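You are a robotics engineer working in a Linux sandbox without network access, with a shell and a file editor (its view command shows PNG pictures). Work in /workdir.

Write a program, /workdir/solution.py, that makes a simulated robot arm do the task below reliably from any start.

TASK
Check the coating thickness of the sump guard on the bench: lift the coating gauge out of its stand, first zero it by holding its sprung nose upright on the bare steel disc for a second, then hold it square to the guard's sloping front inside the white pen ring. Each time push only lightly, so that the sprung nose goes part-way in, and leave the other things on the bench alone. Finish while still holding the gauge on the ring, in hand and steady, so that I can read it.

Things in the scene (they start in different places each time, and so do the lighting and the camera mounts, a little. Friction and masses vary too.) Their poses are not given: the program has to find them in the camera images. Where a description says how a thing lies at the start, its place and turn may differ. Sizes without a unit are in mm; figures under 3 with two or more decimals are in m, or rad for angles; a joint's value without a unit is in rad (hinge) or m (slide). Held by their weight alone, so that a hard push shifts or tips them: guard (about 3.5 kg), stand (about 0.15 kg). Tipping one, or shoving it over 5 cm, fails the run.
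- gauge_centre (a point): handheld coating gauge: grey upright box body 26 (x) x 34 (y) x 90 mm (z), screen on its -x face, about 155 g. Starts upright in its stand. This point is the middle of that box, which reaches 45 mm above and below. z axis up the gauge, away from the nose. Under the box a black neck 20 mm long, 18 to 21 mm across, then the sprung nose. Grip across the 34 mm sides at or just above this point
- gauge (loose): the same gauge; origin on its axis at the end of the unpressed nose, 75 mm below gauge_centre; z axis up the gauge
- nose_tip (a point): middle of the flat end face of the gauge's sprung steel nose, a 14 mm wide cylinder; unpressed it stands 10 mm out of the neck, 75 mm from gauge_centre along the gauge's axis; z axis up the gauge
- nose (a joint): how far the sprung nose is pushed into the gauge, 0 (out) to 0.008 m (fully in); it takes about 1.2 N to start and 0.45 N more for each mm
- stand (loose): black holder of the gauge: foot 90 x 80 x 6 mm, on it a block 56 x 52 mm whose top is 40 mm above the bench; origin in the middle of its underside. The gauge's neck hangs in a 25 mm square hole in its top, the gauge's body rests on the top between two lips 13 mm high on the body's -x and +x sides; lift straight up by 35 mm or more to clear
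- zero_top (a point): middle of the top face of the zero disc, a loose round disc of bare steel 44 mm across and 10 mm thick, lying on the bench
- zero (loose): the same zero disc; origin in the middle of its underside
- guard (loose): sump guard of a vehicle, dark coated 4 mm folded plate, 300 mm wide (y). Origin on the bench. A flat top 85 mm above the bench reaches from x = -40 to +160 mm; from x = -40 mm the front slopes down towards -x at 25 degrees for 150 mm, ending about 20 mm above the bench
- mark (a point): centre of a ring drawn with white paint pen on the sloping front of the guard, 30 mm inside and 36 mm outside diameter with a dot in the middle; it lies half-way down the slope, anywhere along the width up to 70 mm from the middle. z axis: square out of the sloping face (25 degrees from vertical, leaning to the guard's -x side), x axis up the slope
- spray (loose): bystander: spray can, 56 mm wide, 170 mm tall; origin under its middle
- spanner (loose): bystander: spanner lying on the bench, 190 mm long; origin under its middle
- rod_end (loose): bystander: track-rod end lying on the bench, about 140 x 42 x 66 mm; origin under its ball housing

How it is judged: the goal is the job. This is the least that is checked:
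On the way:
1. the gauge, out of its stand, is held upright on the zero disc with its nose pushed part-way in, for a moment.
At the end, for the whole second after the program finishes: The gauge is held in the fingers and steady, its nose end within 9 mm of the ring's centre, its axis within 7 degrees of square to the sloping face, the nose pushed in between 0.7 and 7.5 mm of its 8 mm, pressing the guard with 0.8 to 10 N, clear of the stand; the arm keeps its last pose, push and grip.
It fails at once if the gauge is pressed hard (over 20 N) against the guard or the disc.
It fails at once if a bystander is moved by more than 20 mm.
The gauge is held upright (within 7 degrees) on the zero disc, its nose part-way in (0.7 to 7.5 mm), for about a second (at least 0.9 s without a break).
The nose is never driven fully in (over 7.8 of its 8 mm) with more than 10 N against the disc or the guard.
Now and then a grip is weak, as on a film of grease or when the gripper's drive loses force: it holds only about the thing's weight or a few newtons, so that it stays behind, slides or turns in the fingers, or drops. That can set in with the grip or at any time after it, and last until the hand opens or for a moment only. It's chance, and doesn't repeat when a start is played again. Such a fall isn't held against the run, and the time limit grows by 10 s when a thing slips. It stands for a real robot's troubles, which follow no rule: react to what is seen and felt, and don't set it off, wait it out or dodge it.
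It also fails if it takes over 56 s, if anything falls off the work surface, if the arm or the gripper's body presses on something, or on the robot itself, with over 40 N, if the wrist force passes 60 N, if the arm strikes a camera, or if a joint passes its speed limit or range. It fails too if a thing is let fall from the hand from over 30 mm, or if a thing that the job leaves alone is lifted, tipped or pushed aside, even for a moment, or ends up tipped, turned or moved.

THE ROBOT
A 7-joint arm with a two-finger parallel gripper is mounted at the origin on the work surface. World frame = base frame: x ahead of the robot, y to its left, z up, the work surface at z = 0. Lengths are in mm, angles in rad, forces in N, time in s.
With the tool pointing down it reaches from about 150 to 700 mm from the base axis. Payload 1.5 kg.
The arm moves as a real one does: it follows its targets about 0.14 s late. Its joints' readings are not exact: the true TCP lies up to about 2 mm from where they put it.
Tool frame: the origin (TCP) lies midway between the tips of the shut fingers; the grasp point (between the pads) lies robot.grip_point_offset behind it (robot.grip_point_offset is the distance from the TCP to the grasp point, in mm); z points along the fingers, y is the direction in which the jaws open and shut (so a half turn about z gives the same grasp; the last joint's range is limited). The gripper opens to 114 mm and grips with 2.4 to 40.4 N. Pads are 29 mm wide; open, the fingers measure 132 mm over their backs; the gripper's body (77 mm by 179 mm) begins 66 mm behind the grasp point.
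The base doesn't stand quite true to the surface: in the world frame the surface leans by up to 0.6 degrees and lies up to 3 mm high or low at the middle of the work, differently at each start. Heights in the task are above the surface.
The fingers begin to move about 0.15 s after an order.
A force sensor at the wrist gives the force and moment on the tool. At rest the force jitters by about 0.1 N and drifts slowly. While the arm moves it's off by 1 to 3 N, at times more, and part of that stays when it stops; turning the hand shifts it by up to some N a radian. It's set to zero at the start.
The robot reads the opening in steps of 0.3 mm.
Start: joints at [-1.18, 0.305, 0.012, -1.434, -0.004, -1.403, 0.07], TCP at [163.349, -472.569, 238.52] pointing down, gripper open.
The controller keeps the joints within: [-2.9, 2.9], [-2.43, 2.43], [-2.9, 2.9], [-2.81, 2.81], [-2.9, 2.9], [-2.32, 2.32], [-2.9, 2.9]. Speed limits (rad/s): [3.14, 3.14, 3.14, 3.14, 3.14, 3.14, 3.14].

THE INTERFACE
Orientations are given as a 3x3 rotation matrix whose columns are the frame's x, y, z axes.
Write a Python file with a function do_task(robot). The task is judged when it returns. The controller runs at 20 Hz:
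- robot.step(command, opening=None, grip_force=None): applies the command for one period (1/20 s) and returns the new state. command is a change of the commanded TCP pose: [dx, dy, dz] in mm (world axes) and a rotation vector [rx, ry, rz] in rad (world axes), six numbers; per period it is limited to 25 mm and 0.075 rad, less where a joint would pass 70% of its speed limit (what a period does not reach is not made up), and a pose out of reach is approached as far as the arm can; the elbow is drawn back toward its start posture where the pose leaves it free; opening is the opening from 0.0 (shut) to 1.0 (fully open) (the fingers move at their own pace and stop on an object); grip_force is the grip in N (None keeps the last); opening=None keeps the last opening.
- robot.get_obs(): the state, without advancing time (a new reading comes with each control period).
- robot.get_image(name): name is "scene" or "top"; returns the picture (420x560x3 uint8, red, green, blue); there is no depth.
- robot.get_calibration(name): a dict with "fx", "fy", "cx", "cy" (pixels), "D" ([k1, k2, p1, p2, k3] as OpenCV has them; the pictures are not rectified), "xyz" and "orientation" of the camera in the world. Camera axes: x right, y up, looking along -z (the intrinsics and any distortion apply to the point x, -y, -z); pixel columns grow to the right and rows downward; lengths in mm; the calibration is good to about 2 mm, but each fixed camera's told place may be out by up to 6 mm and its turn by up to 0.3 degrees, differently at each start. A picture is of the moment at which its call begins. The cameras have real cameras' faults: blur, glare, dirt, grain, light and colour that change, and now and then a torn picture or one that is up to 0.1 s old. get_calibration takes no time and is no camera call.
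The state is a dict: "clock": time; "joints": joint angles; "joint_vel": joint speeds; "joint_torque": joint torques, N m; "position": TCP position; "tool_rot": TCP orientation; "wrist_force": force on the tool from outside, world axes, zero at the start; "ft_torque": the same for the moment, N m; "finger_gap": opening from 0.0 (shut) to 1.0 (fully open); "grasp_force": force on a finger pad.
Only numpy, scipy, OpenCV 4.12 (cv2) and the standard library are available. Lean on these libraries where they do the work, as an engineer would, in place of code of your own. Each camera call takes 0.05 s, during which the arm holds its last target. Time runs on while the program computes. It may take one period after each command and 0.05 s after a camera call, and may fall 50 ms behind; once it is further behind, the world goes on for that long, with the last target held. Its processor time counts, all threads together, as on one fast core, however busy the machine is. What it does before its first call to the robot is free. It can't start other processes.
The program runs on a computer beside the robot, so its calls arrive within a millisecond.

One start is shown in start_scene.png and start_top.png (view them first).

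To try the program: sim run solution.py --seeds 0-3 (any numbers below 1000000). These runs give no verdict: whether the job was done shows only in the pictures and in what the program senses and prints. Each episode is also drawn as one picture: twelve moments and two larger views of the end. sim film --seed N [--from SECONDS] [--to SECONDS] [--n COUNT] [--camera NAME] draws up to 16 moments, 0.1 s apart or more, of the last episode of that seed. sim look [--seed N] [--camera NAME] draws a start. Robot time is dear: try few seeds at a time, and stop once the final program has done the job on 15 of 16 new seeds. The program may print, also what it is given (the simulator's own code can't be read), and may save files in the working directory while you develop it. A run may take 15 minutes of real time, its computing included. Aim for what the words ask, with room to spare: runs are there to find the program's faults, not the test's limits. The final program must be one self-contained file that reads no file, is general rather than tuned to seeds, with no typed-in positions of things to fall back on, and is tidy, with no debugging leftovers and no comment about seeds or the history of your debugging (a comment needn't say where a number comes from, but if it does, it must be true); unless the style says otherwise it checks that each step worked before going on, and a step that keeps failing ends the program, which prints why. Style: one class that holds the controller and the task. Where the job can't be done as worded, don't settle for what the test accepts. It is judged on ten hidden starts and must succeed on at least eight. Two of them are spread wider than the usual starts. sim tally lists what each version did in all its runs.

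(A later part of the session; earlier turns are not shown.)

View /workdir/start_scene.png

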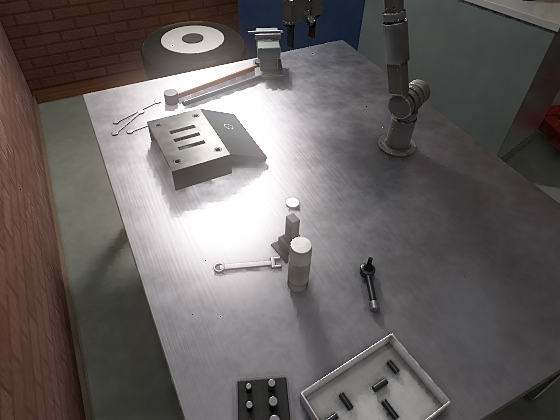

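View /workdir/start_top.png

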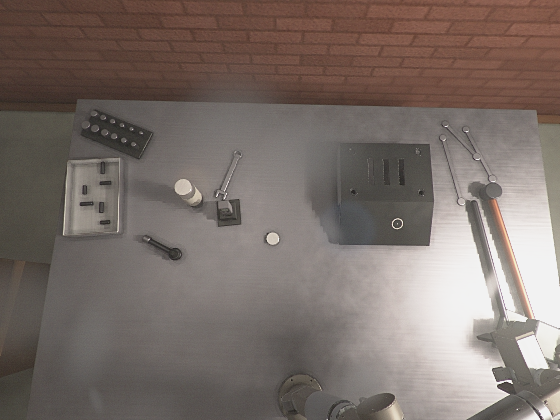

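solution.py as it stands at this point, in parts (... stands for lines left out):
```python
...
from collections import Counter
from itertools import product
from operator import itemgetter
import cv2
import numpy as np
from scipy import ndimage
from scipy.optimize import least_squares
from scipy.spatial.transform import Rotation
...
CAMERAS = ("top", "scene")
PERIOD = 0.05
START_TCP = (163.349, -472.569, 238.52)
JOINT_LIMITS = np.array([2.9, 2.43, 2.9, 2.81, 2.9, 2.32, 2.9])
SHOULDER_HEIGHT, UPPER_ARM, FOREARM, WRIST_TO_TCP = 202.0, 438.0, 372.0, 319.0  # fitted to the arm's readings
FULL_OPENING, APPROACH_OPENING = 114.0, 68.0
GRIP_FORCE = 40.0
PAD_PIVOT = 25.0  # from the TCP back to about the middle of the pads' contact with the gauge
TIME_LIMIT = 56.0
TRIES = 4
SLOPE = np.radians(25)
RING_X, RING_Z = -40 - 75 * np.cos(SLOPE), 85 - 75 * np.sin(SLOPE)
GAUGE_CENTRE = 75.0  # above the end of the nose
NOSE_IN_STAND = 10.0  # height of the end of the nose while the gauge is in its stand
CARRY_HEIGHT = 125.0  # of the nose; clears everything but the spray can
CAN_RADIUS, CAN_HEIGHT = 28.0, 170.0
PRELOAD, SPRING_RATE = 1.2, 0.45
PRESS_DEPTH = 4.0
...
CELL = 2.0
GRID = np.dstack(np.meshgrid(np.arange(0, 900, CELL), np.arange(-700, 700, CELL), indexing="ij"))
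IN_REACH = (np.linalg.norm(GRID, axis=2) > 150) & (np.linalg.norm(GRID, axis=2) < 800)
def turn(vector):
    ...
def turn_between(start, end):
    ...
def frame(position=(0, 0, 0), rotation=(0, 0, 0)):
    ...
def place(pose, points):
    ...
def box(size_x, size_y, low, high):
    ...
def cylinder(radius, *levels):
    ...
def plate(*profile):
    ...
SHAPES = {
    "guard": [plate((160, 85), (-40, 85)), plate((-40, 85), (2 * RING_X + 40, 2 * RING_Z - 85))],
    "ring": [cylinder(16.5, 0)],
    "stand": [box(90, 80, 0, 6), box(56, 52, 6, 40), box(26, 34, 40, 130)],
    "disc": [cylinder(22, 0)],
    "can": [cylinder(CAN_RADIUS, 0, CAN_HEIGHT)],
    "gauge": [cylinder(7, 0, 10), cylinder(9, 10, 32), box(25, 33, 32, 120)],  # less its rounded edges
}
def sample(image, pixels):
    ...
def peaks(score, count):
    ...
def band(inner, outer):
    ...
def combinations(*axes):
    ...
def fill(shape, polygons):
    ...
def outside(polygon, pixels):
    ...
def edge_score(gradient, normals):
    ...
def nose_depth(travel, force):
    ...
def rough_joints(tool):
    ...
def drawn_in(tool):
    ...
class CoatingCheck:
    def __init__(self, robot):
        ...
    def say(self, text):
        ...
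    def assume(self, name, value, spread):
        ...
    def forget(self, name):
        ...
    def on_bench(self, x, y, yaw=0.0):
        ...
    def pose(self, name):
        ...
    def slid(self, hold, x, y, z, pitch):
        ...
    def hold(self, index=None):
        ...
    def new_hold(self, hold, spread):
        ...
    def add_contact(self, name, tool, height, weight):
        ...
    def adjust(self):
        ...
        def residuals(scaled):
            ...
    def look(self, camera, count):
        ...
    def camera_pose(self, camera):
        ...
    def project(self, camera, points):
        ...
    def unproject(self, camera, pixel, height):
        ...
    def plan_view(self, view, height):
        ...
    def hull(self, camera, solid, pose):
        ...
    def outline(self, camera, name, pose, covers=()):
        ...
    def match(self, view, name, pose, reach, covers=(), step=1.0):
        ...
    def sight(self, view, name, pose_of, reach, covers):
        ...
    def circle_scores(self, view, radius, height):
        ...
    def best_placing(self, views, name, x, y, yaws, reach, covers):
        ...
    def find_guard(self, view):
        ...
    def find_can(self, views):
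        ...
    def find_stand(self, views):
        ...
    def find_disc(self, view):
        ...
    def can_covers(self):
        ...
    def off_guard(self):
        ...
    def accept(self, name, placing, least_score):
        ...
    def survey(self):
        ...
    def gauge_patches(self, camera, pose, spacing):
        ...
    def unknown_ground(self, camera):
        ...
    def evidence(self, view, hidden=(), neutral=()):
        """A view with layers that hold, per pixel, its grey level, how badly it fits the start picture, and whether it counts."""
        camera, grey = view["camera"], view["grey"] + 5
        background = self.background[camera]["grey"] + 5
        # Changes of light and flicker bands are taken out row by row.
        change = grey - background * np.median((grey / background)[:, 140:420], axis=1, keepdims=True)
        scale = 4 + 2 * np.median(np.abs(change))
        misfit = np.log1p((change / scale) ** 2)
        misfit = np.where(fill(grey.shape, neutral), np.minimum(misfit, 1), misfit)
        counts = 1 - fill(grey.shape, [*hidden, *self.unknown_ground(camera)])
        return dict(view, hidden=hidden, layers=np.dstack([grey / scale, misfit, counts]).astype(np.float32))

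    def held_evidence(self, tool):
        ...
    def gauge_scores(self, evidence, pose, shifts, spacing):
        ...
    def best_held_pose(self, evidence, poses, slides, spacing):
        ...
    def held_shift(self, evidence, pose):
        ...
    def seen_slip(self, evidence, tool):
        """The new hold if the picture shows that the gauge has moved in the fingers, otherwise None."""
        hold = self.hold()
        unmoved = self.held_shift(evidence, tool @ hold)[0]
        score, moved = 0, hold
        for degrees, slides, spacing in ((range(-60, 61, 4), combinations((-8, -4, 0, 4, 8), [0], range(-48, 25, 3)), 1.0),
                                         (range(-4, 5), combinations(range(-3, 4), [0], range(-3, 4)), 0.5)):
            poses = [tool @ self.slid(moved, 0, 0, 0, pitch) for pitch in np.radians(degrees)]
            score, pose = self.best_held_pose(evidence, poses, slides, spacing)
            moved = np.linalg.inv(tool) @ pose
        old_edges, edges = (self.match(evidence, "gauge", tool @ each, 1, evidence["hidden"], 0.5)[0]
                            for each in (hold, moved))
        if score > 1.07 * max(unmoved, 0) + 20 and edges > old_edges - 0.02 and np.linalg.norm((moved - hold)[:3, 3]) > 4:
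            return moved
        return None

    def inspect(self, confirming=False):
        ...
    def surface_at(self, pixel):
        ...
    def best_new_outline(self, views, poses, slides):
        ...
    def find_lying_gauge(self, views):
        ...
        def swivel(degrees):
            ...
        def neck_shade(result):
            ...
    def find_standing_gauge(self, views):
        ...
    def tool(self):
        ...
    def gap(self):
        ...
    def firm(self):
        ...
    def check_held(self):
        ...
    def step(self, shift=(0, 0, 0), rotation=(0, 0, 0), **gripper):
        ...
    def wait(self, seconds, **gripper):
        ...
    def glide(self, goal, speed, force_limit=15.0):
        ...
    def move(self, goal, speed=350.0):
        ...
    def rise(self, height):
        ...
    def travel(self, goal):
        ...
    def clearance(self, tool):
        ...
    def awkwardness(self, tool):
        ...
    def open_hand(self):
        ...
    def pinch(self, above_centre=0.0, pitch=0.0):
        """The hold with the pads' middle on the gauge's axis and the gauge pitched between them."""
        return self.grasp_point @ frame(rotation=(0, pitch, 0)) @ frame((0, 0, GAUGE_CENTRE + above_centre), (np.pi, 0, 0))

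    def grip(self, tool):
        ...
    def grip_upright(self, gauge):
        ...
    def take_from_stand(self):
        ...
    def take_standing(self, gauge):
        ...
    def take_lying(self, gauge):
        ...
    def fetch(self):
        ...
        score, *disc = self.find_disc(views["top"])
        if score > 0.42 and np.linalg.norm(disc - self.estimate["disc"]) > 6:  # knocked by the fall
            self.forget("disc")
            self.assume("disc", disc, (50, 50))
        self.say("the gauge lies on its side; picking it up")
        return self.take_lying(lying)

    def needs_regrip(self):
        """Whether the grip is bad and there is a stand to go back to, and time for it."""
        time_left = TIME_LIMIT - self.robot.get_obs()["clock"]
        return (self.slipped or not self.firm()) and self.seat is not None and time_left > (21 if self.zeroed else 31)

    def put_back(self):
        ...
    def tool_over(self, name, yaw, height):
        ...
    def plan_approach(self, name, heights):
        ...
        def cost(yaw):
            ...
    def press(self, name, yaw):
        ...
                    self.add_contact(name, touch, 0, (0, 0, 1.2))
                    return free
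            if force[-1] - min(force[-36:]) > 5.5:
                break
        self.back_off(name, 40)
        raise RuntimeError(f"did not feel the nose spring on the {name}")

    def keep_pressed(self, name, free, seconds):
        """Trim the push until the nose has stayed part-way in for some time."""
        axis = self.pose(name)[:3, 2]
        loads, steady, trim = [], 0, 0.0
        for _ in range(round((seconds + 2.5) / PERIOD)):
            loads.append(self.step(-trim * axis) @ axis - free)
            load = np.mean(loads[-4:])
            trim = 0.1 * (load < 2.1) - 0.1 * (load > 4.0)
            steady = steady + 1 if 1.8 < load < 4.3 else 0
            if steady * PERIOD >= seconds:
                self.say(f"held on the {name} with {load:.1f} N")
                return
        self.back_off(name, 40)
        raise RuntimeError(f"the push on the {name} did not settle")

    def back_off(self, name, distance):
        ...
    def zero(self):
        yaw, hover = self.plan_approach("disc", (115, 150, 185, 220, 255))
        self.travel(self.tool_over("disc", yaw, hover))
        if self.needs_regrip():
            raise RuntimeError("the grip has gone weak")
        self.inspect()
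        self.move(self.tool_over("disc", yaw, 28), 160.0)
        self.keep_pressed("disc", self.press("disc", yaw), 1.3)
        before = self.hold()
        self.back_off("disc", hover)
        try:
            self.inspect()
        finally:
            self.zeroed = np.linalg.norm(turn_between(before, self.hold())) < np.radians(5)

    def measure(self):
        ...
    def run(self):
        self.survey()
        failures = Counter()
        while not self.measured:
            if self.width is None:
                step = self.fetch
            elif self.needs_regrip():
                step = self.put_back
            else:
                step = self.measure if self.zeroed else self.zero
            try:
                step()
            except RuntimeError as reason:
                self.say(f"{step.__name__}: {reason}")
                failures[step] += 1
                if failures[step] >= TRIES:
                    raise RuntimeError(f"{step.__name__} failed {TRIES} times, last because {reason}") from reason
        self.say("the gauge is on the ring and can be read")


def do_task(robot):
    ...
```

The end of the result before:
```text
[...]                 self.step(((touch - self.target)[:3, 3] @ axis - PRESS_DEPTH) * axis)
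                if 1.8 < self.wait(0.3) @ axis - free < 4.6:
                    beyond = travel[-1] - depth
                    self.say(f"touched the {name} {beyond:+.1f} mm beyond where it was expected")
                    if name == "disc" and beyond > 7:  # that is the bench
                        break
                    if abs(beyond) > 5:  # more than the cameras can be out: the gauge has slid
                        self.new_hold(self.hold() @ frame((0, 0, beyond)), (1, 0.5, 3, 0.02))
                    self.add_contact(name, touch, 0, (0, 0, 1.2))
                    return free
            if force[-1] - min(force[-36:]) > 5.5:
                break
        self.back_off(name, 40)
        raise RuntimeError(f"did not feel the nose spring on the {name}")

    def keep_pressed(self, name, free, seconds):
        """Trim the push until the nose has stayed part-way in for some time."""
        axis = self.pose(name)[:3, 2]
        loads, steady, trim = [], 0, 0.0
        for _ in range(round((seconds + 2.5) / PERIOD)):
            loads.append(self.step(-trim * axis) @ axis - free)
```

```bash
cd /workdir; python3 - <<'E'
s=open('solution.py').read()
def rep(a,b):
    global s
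    assert a in s,a
    s=s.replace(a,b)
rep('''"""A view with layers that hold, per pixel, its grey level, how badly it fits the start picture, and whether it counts."""''','''"""A view with three layers added: grey level, misfit to the start picture, and which pixels count."""''')
rep('''        for degrees, slides, spacing in ((range(-60, 61, 4), combinations((-8, -4, 0, 4, 8), [0], range(-48, 25, 3)), 1.0),
                                         (range(-4, 5), combinations(range(-3, 4), [0], range(-3, 4)), 0.5)):
''','''        coarse = (range(-60, 61, 4), combinations(range(-8, 9, 4), [0], range(-48, 25, 3)), 1.0)
        fine = (range(-4, 5), combinations(range(-3, 4), [0], range(-3, 4)), 0.5)
        for degrees, slides, spacing in (coarse, fine):
''')
rep('''        if score > 1.07 * max(unmoved, 0) + 20 and edges > old_edges - 0.02 and np.linalg.norm((moved - hold)[:3, 3]) > 4:
            return moved
        return None
''','''        fits_better = score > 1.07 * max(unmoved, 0) + 20 and edges > old_edges - 0.02
        return moved if fits_better and np.linalg.norm((moved - hold)[:3, 3]) > 4 else None
''')
rep('''        return self.grasp_point @ frame(rotation=(0, pitch, 0)) @ frame((0, 0, GAUGE_CENTRE + above_centre), (np.pi, 0, 0))
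''','''        hanging = frame((0, 0, GAUGE_CENTRE + above_centre), (np.pi, 0, 0))
        return self.grasp_point @ frame(rotation=(0, pitch, 0)) @ hanging
''')
rep("The hold with the pads' middle on","The hold with the grasp point on")
a=s.index("    def fetch"); b=s.index("    def needs_regrip")
s=s[:a]+'''    def recover(self):
        """Move the arm out of the pictures, find the lost gauge and take it again."""
        self.open_hand()
        self.rise(CAN_HEIGHT + 45)
        self.travel(self.home)
        views = {camera: self.look(camera, 3) for camera in CAMERAS}
        lying_score, lying = self.find_lying_gauge(views)
        standing_score, standing = self.find_standing_gauge(views)
        if max(lying_score, standing_score) < 0.15:
            self.say("the gauge is not seen on the bench; trying the stand")
            self.take_from_stand()
        elif standing_score > lying_score:
            self.say("the gauge stands on the disc; taking it")
            self.take_standing(standing)
        else:
            score, *disc = self.find_disc(views["top"])
            if score > 0.42 and np.linalg.norm(disc - self.estimate["disc"]) > 6:  # knocked by the fall
                self.forget("disc")
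                self.assume("disc", disc, (50, 50))
            self.say("the gauge lies on its side; picking it up")
            self.take_lying(lying)

    def fetch(self):
        self.seat = None
        if self.in_stand:
            self.in_stand = False
            self.step(opening=APPROACH_OPENING / FULL_OPENING)
            self.take_from_stand()
        else:
            self.recover()

'''+s[b:]
a=s.index("    def press"); b=s.index("    def keep_pressed")
s=s[:a]+'''    def feel_for_surface(self, axis, surface):
        """Lower the nose until it is half-way in: (tool pose at first touch, force with the nose free), or None."""
        travel, force = [], []
        while (height := self.target[:3, 3] @ axis - surface) > -16:
            force.append(self.step(-np.interp(height, (7, 14), (0.4, 1.0)) * axis) @ axis)
            travel.append(-self.tool()[:3, 3] @ axis)
            depth, free = nose_depth(travel[-36:], force[-36:])
            if depth >= PRESS_DEPTH - 1.2 and np.mean(force[-2:]) - free > 1.7:
                touch = frame(depth * axis) @ self.tool()
                self.step(((touch - self.target)[:3, 3] @ axis - PRESS_DEPTH) * axis)
                if 1.8 < self.wait(0.3) @ axis - free < 4.6:
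                    return touch, free
            if force[-1] - min(force[-36:]) > 5.5:
                break
        return None

    def press(self, name, yaw):
        """Line up with the disc or the ring and push the nose half-way in. Returns the force with the nose free."""
        axis = self.pose(name)[:3, 2]
        surface = self.tool_over(name, yaw, 0)[:3, 3] @ axis
        self.glide(self.tool_over(name, yaw, self.target[:3, 3] @ axis - surface), 50.0)
        self.wait(0.2)
        felt = self.feel_for_surface(axis, surface)
        if felt is None:
            self.back_off(name, 40)
            raise RuntimeError(f"did not feel the nose spring on the {name}")
        touch, free = felt
        beyond = surface - touch[:3, 3] @ axis
        report = f"touched the {name} {beyond:+.1f} mm beyond where it was expected"
        if abs(beyond) > 6.5:
            # More than the cameras can be out. The gauge has slid, unless this is the bench beside the disc.
            if name == "ring" or beyond < 0:
                self.new_hold(self.hold() @ frame((0, 0, beyond)), (1, 0.5, 3, 0.02))
            self.back_off(name, 40)
            raise RuntimeError(report)
        self.say(report)
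        self.add_contact(name, touch, 0, (0, 0, 1.2))
        return free

'''+s[b:]
rep('''        before = self.hold()
        self.back_off("disc", hover)
        try:
            self.inspect()
        finally:
''','''        self.zeroed, before = True, self.hold()
        self.back_off("disc", hover)
        try:
            self.inspect()
        finally:  # the zeroing counts only if the gauge has stayed upright in the fingers
''')
rep('''        self.say("the gauge is on the ring and can be read")
''','''        self.say("the gauge is on the ring and can be read")
''')
open('solution.py','w').write(s)
E
awk 'length>120{print FILENAME": "FNR": "length}' solution.py; sed -n '/def held_shift/,/def surface_at/p;/def keep_pressed/,$p' solution.py; mv logs/* old/
(cat solution.py wrap.txt hook_drop.txt; echo "DELAYS=[2.2]") | sed 's/k=dict(k,opening=0.)$/k=dict(k,opening=0.) if c.width else k/' > dev.py; sim run dev.py --seeds 21,22 | cut -c1-170
(cat solution.py wrap.txt; cat <<'E'
_f=CoatingCheck.find_stand
def _g(s,v): r=list(_f(s,v)); r[3]+=np.pi/2; s.sight=lambda view,name,*a:(None if name=='stand' else CoatingCheck.sight(s,view,name,*a)); return r
CoatingCheck.find_stand=_g
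E
) > dev.py; sim run dev.py --seeds 27 | cut -c1-170
```

```text
    def held_shift(self, evidence, pose):
        """The best score near the gauge's expected place, the picture shift, and the shift's two directions."""
        nose, top = self.project("scene", place(pose, [(0, 0, 0), (0, 0, 100)]))
        along = (top - nose) / np.linalg.norm(top - nose)
        directions = np.array([(along[1], -along[0]), along])
        shifts = combinations(np.arange(-1.4, 1.5, 0.2), np.arange(-2, 2.1, 0.4)) @ directions
        scores = self.gauge_scores(evidence, pose, shifts, 0.5)
        return scores.max(), shifts[scores.argmax()], directions

    def seen_slip(self, evidence, tool):
        """The new hold if the picture shows that the gauge has moved in the fingers, otherwise None."""
        hold = self.hold()
        unmoved = self.held_shift(evidence, tool @ hold)[0]
        score, moved = 0, hold
        coarse = (range(-60, 61, 4), combinations(range(-8, 9, 4), [0], range(-48, 25, 3)), 1.0)
        fine = (range(-4, 5), combinations(range(-3, 4), [0], range(-3, 4)), 0.5)
        for degrees, slides, spacing in (coarse, fine):
            poses = [tool @ self.slid(moved, 0, 0, 0, pitch) for pitch in np.radians(degrees)]
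            score, pose = self.best_held_pose(evidence, poses, slides, spacing)
            moved = np.linalg.inv(tool) @ pose
        old_edges, edges = (self.match(evidence, "gauge", tool @ each, 1, evidence["hidden"], 0.5)[0]
                            for each in (hold, moved))
        fits_better = score > 1.07 * max(unmoved, 0) + 20 and edges > old_edges - 0.02
        return moved if fits_better and np.linalg.norm((moved - hold)[:3, 3]) > 4 else None

    def inspect(self, confirming=False):
        """Look at the held gauge: follow any slip, and tie the scene camera to the arm."""
        tool = self.tool()
        evidence = self.held_evidence(tool)
        moved = self.seen_slip(evidence, tool)
        self.check_held()
        if moved is not None and not confirming:
            # A shadow can pass for the gauge, but hardly from a second place as well.
            here = self.target.copy()
            self.move(drawn_in(frame((0, 0, 50)) @ here))
            self.inspect(confirming=True)
            self.move(here, 150.0)
            return
        if moved is not None:
            shift = np.linalg.norm((moved - self.hold())[:3, 3])
            self.slipped = True
            self.new_hold(moved, (2, 0.5, 5, 0.04))
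        score, shift_seen, directions = self.held_shift(evidence, tool @ self.hold())
        if score > 20:
            index, points = len(self.holds) - 1, np.array([(0, 0, 30.0)] * 2)
            pixels = self.project("scene", place(tool @ self.hold(), points)) + shift_seen
            # Only one end of the gauge shows, so its place along its own axis is the less certain.
            weight = np.array([2.5, 1.0]) * np.tanh(score / 100)
            self.sightings[self.looks, "gauge"] = ("scene", lambda: tool @ self.hold(index), points, pixels,
                                                   directions, weight)
            self.adjust()
        if moved is not None:
            raise RuntimeError(f"the gauge has slipped in the fingers, by {shift:.0f} mm at its nose")

    def surface_at(self, pixel):
    def keep_pressed(self, name, free, seconds):
        """Trim the push until the nose has stayed part-way in for some time."""
        axis = self.pose(name)[:3, 2]
        loads, steady, trim = [], 0, 0.0
        for _ in range(round((seconds + 2.5) / PERIOD)):
            loads.append(self.step(-trim * axis) @ axis - free)
            load = np.mean(loads[-4:])
            trim = 0.1 * (load < 2.1) - 0.1 * (load > 4.0)
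            steady = steady + 1 if 1.8 < load < 4.3 else 0
            if steady * PERIOD >= seconds:
                self.say(f"held on the {name} with {load:.1f} N")
                return
        self.back_off(name, 40)
        raise RuntimeError(f"the push on the {name} did not settle")

    def back_off(self, name, distance):
        self.move(drawn_in(frame(distance * self.pose(name)[:3, 2]) @ self.target), 200.0)

    def zero(self):
        yaw, hover = self.plan_approach("disc", (115, 150, 185, 220, 255))
        self.travel(self.tool_over("disc", yaw, hover))
        if self.needs_regrip():
            raise RuntimeError("the grip has gone weak")
        self.inspect()
        self.move(self.tool_over("disc", yaw, 28), 160.0)
        self.keep_pressed("disc", self.press("disc", yaw), 1.3)
        self.zeroed, before = True, self.hold()
        self.back_off("disc", hover)
        try:
            self.inspect()
        finally:  # the zeroing counts only if the gauge has stayed upright in the fingers
            self.zeroed = np.linalg.norm(turn_between(before, self.hold())) < np.radians(5)

    def measure(self):
        yaw, hover = self.plan_approach("ring", (80, 115, 150))
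        self.travel(self.tool_over("ring", yaw, hover))
        self.inspect()
        self.move(self.tool_over("ring", yaw, 28), 150.0)
        self.inspect()
        self.keep_pressed("ring", self.press("ring", yaw), 0.5)
        self.adjust()
        tool = self.tool()
        off_centre = np.linalg.norm((np.linalg.inv(self.pose("ring")) @ tool @ self.hold())[:2, 3])
        moved = self.seen_slip(self.held_evidence(tool), tool)
        self.wait(PERIOD)
        if off_centre > 3.5 or moved is not None:
            self.target = tool
            self.back_off("ring", 28)
            raise RuntimeError("the gauge is not centred and square on the ring")
        self.measured = True

    def run(self):
        self.survey()
        failures = Counter()
        while not self.measured:
            if self.width is None:
                step = self.fetch
            elif self.needs_regrip():
                step = self.put_back
            else:
                step = self.measure if self.zeroed else self.zero
            try:
                step()
            except RuntimeError as reason:
                self.say(f"{step.__name__}: {reason}")
                failures[step] += 1
                if failures[step] >= TRIES:
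                    raise RuntimeError(f"{step.__name__} failed {TRIES} times, last because {reason}") from reason
        self.say("the gauge is on the ring and can be read")


def do_task(robot):
    try:
        CoatingCheck(robot).run()
    except RuntimeError as reason:
        print("Stopped:", reason)
seed 21: ran (43.9 s, 4.1 s of it while the program computed)
  peaks (forces smoothed over 0.04 s; joint_speed as a share of its limit): {'wrist_N': 2.41, 'joint_speed': 0.44}
  printed:
      7.8 s  holding the gauge: 34 mm, 1.0 N
    drop at 10.05
     10.8 s  zero: the gauge has slipped out of the fingers
     17.9 s  the gauge stands on the disc; taking it
     24.7 s  holding the gauge: 34 mm, 1.7 N
     30.9 s  touched the disc +0.1 mm beyond where it was expected
     32.2 s  held on the disc with 3.0 N
     40.7 s  touched the ring -1.7 mm beyond where it was expected
     41.2 s  held on the ring with 3.6 N
     41.6 s  the gauge is on the ring and can be read
    logs/r219788904.pk after 1 s: dF [-0.78  0.41 -0.46] gap 34.2 hold [array([-5.03,  0.05,  0.94, -0.01])] nose in ring [ 0.21 -0.13 -3.52]
seed 22: ran (44.19 s, 3.94 s of it while the program computed)
  peaks (forces smoothed over 0.04 s; joint_speed as a share of its limit): {'wrist_N': 2.3, 'joint_speed': 0.36}
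  printed:
      8.3 s  holding the gauge: 34 mm, 1.7 N
    drop at 10.5167
     10.8 s  zero: the grip has gone weak
     11.2 s  put_back: the gauge has slipped out of the fingers
     17.8 s  the gauge stands on the disc; taking it
     24.3 s  holding the gauge: 34 mm, 1.8 N
     30.4 s  touched the disc -0.9 mm beyond where it was expected
     31.7 s  held on the disc with 3.3 N
     41.0 s  touched the ring +1.8 mm beyond where it was expected
     41.5 s  held on the ring with 3.6 N
     41.9 s  the gauge is on the ring and can be read
    logs/r219778471.pk after 1 s: dF [-0.17  0.43 -0.28] gap 33.9 hold [array([ 1.91, -0.13, -0.31,  0.  ])] nose in ring [-1.34 -1.16 -4.23]
seed 21 drawn, picture: /workdir/pics/film_73_21.png
seed 22 drawn, picture: /workdir/pics/film_73_22.png
2 run
seed 27: ran (42.17 s, 2.57 s of it while the program computed)
  peaks (forces smoothed over 0.04 s; joint_speed as a share of its limit): {'wrist_N': 11.11, 'joint_speed': 0.32}
  printed:
      8.3 s  holding the gauge: 26 mm, 1.7 N
     10.0 s  fetch: the gauge stands a quarter turn from how it looked
     15.6 s  holding the gauge: 34 mm, 2.0 N
     18.5 s  zero: the gauge has slipped in the fingers, by 6 mm at its nose
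     22.8 s  put_back: the gauge does not go back into its stand; carrying on with this grip
     29.0 s  touched the disc -2.6 mm beyond where it was expected
     30.3 s  held on the disc with 3.4 N
     38.9 s  touched the ring -0.5 mm beyond where it was expected
     39.4 s  held on the ring with 3.5 N
     39.8 s  the gauge is on the ring and can be read
    logs/r219933138.pk after 1 s: dF [-0.18 -0.22  0.2 ] gap 33.9 hold [array([-0.52, -0.08,  1.74, -0.01])] nose in ring [ 1.1   0.76 -4.18]
seed 27 drawn, picture: /workdir/pics/film_74_27.png
1 run
```

```bash
cd /workdir; sim run solution.py --seeds 2000-2007 > f1.txt; grep -v "drawn\|printed" f1.txt | cut -c1-150
```

```text
seed 2000: ran (26.74 s, 1.54 s of it while the program computed)
  peaks (forces smoothed over 0.04 s; joint_speed as a share of its limit): {'wrist_N': 2.7, 'joint_speed': 0.4}
      7.6 s  holding the gauge: 34 mm, 1.9 N
     14.4 s  touched the disc -0.1 mm beyond where it was expected
     15.7 s  held on the disc with 3.7 N
     24.7 s  touched the ring -0.2 mm beyond where it was expected
     25.2 s  held on the ring with 3.8 N
     25.4 s  the gauge is on the ring and can be read
seed 2001: ran (27.01 s, 1.66 s of it while the program computed)
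  peaks (forces smoothed over 0.04 s; joint_speed as a share of its limit): {'wrist_N': 2.71, 'joint_speed': 0.31}
      7.8 s  holding the gauge: 34 mm, 1.4 N
     15.0 s  touched the disc -0.2 mm beyond where it was expected
     16.3 s  held on the disc with 3.1 N
     24.9 s  touched the ring -1.6 mm beyond where it was expected
     25.4 s  held on the ring with 3.3 N
     25.7 s  the gauge is on the ring and can be read
seed 2002: ran (27.17 s, 1.57 s of it while the program computed)
  peaks (forces smoothed over 0.04 s; joint_speed as a share of its limit): {'wrist_N': 2.32, 'joint_speed': 0.46}
      8.2 s  holding the gauge: 34 mm, 1.4 N
     15.1 s  touched the disc +0.2 mm beyond where it was expected
     16.4 s  held on the disc with 3.1 N
     25.0 s  touched the ring +0.7 mm beyond where it was expected
     25.5 s  held on the ring with 3.5 N
     25.9 s  the gauge is on the ring and can be read
seed 2003: ran (26.98 s, 1.63 s of it while the program computed)
  peaks (forces smoothed over 0.04 s; joint_speed as a share of its limit): {'wrist_N': 2.91, 'joint_speed': 0.29}
      8.1 s  holding the gauge: 34 mm, 1.3 N
     15.2 s  touched the disc -0.3 mm beyond where it was expected
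     16.5 s  held on the disc with 3.3 N
     24.9 s  touched the ring +0.9 mm beyond where it was expected
     25.4 s  held on the ring with 2.9 N
     25.7 s  the gauge is on the ring and can be read
seed 2004: ran (26.98 s, 1.63 s of it while the program computed)
  peaks (forces smoothed over 0.04 s; joint_speed as a share of its limit): {'wrist_N': 3.41, 'joint_speed': 0.26}
      7.8 s  holding the gauge: 34 mm, 2.1 N
     14.4 s  touched the disc -0.6 mm beyond where it was expected
     15.7 s  held on the disc with 3.1 N
     24.9 s  touched the ring +1.2 mm beyond where it was expected
     25.4 s  held on the ring with 3.5 N
     25.7 s  the gauge is on the ring and can be read
seed 2005: ran (27.75 s, 1.7 s of it while the program computed)
  peaks (forces smoothed over 0.04 s; joint_speed as a share of its limit): {'wrist_N': 3.12, 'joint_speed': 0.28}
      8.1 s  holding the gauge: 34 mm, 1.8 N
     14.8 s  touched the disc +0.9 mm beyond where it was expected
     16.1 s  held on the disc with 3.2 N
     25.7 s  touched the ring +0.5 mm beyond where it was expected
     26.2 s  held on the ring with 3.1 N
     26.4 s  the gauge is on the ring and can be read
seed 2006: ran (27.73 s, 1.63 s of it while the program computed)
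  peaks (forces smoothed over 0.04 s; joint_speed as a share of its limit): {'wrist_N': 2.54, 'joint_speed': 0.36}
      8.4 s  holding the gauge: 34 mm, 1.9 N
     15.3 s  touched the disc +0.7 mm beyond where it was expected
     16.6 s  held on the disc with 3.0 N
     25.7 s  touched the ring -0.8 mm beyond where it was expected
     26.2 s  held on the ring with 3.2 N
     26.4 s  the gauge is on the ring and can be read
seed 2007: ran (28.88 s, 1.73 s of it while the program computed)
  peaks (forces smoothed over 0.04 s; joint_speed as a share of its limit): {'wrist_N': 4.0, 'joint_speed': 0.43}
      7.9 s  holding the gauge: 34 mm, 1.8 N
     14.7 s  touched the disc -0.1 mm beyond where it was expected
     16.0 s  held on the disc with 3.3 N
     26.7 s  touched the ring +1.9 mm beyond where it was expected
     27.2 s  held on the ring with 3.2 N
     27.6 s  the gauge is on the ring and can be read
8 run
```

```bash
cd /workdir; sim run solution.py --seeds 2008-2015 > f2.txt; grep -v "drawn\|printed" f2.txt | cut -c1-150; cat > m.py <<'E'
import re,cv2,numpy as np
T=[]
for s,p in re.findall(r'seed (\d+) drawn, picture: (\S+)',open('f1.txt').read()+open('f2.txt').read()):
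    im=cv2.imread(p)[675:,600:][125:245,215:335]; im=(255*(im/255.)**.7).astype('uint8'); im=cv2.resize(im,None,fx=4,fy=4,interpolation=cv2.INTER_CUBIC); cv2.putText(im,s,(5,25),0,.8,(0,255,255),2); T.append(im)
cv2.imwrite('a.png',np.vstack([np.hstack(T[i:i+4]) for i in range(0,16,4)]))
E
python3 m.py; sim tally | tail -8
```

View /workdir/a.png

```text
seed 2008: ran (27.79 s, 1.89 s of it while the program computed)
  peaks (forces smoothed over 0.04 s; joint_speed as a share of its limit): {'wrist_N': 2.96, 'joint_speed': 0.39}
      8.4 s  holding the gauge: 34 mm, 2.0 N
     15.7 s  touched the disc +0.1 mm beyond where it was expected
     17.0 s  held on the disc with 3.2 N
     25.6 s  touched the ring +0.6 mm beyond where it was expected
     26.1 s  held on the ring with 3.4 N
     26.5 s  the gauge is on the ring and can be read
seed 2009: ran (36.27 s, 2.87 s of it while the program computed)
  peaks (forces smoothed over 0.04 s; joint_speed as a share of its limit): {'wrist_N': 3.09, 'joint_speed': 0.38}
      8.9 s  holding the gauge: 34 mm, 1.4 N
     16.0 s  touched the disc -0.4 mm beyond where it was expected
     17.3 s  held on the disc with 3.0 N
     26.9 s  touched the ring +3.6 mm beyond where it was expected
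     27.4 s  held on the ring with 3.3 N
     28.3 s  measure: the gauge is not centred and square on the ring
     34.1 s  touched the ring +0.3 mm beyond where it was expected
     34.6 s  held on the ring with 2.8 N
     35.0 s  the gauge is on the ring and can be read
seed 2010: ran (27.75 s, 2.45 s of it while the program computed)
  peaks (forces smoothed over 0.04 s; joint_speed as a share of its limit): {'wrist_N': 2.79, 'joint_speed': 0.46}
      8.7 s  holding the gauge: 34 mm, 2.1 N
     15.5 s  touched the disc +0.4 mm beyond where it was expected
     16.8 s  held on the disc with 3.1 N
     25.6 s  touched the ring +1.3 mm beyond where it was expected
     26.1 s  held on the ring with 3.3 N
     26.4 s  the gauge is on the ring and can be read
seed 2011: ran (26.67 s, 1.57 s of it while the program computed)
  peaks (forces smoothed over 0.04 s; joint_speed as a share of its limit): {'wrist_N': 2.81, 'joint_speed': 0.37}
      7.9 s  holding the gauge: 34 mm, 1.6 N
     14.6 s  touched the disc +0.2 mm beyond where it was expected
     15.8 s  held on the disc with 3.0 N
     24.5 s  touched the ring +0.2 mm beyond where it was expected
     25.0 s  held on the ring with 3.1 N
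     25.4 s  the gauge is on the ring and can be read
seed 2012: ran (28.08 s, 1.63 s of it while the program computed)
  peaks (forces smoothed over 0.04 s; joint_speed as a share of its limit): {'wrist_N': 2.51, 'joint_speed': 0.45}
      8.3 s  holding the gauge: 34 mm, 1.2 N
     15.3 s  touched the disc -0.3 mm beyond where it was expected
     16.6 s  held on the disc with 3.4 N
     25.9 s  touched the ring +0.6 mm beyond where it was expected
     26.4 s  held on the ring with 3.5 N
     26.8 s  the gauge is on the ring and can be read
seed 2013: ran (36.13 s, 2.27 s of it while the program computed)
  peaks (forces smoothed over 0.04 s; joint_speed as a share of its limit): {'wrist_N': 12.71, 'joint_speed': 0.25}
      8.2 s  holding the gauge: 34 mm, 1.6 N
     12.0 s  zero: the gauge has slipped in the fingers, by 11 mm at its nose
     17.1 s  put_back: the gauge does not go back into its stand; carrying on with this grip
     23.8 s  touched the disc -6.3 mm beyond where it was expected
     25.1 s  held on the disc with 3.3 N
     34.0 s  touched the ring -1.6 mm beyond where it was expected
     34.5 s  held on the ring with 2.9 N
     34.8 s  the gauge is on the ring and can be read
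seed 2014: ran (40.65 s, 2.6 s of it while the program computed)
  peaks (forces smoothed over 0.04 s; joint_speed as a share of its limit): {'wrist_N': 11.3, 'joint_speed': 0.38}
      7.8 s  holding the gauge: 34 mm, 1.8 N
     11.0 s  zero: the gauge has slipped in the fingers, by 11 mm at its nose
     15.4 s  put_back: the gauge does not go back into its stand; carrying on with this grip
     21.4 s  zero: touched the disc -9.7 mm beyond where it was expected
     27.2 s  touched the disc -1.0 mm beyond where it was expected
     28.5 s  held on the disc with 3.1 N
     38.4 s  touched the ring +3.3 mm beyond where it was expected
     38.9 s  held on the ring with 3.4 N
     39.4 s  the gauge is on the ring and can be read
seed 2015: ran (27.88 s, 2.23 s of it while the program computed)
  peaks (forces smoothed over 0.04 s; joint_speed as a share of its limit): {'wrist_N': 3.08, 'joint_speed': 0.29}
      8.8 s  holding the gauge: 34 mm, 1.4 N
     15.8 s  touched the disc -0.3 mm beyond where it was expected
     17.1 s  held on the disc with 3.0 N
     25.8 s  touched the ring -0.1 mm beyond where it was expected
     26.3 s  held on the ring with 3.0 N
     26.6 s  the gauge is on the ring and can be read
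8 run
version 8, dev.py: 8 runs, on seeds 100-107; peak wrist force 4 N, highest fall 0 mm, largest shift of a thing to be left alone 0 mm
version 9, dev.py: 4 runs, on seeds 12-15; peak wrist force 4 N, highest fall 143 mm, largest shift of a thing to be left alone 0 mm
version 10, dev.py: 4 runs, on seeds 16-19; peak wrist force 29 N, highest fall 93 mm, largest shift of a thing to be left alone 0 mm
version 11, dev.py: 2 runs, on seeds 16-17; peak wrist force 35 N, highest fall 103 mm, largest shift of a thing to be left alone 0 mm
version 12, dev.py: 6 runs, on seeds 17,20-24; peak wrist force 3 N, highest fall 114 mm, largest shift of a thing to be left alone 0 mm
version 13, dev.py: 2 runs, on seeds 21-22; peak wrist force 2 N, highest fall 93 mm, largest shift of a thing to be left alone 0 mm
version 14, dev.py: 1 runs, on seeds 27; peak wrist force 11 N, highest fall 1 mm, largest shift of a thing to be left alone 0 mm
version 15, solution.py as it stands: 16 runs, on seeds 2000-2015; peak wrist force 13 N, highest fall 0 mm, largest shift of a thing to be left alone 0 mm
```

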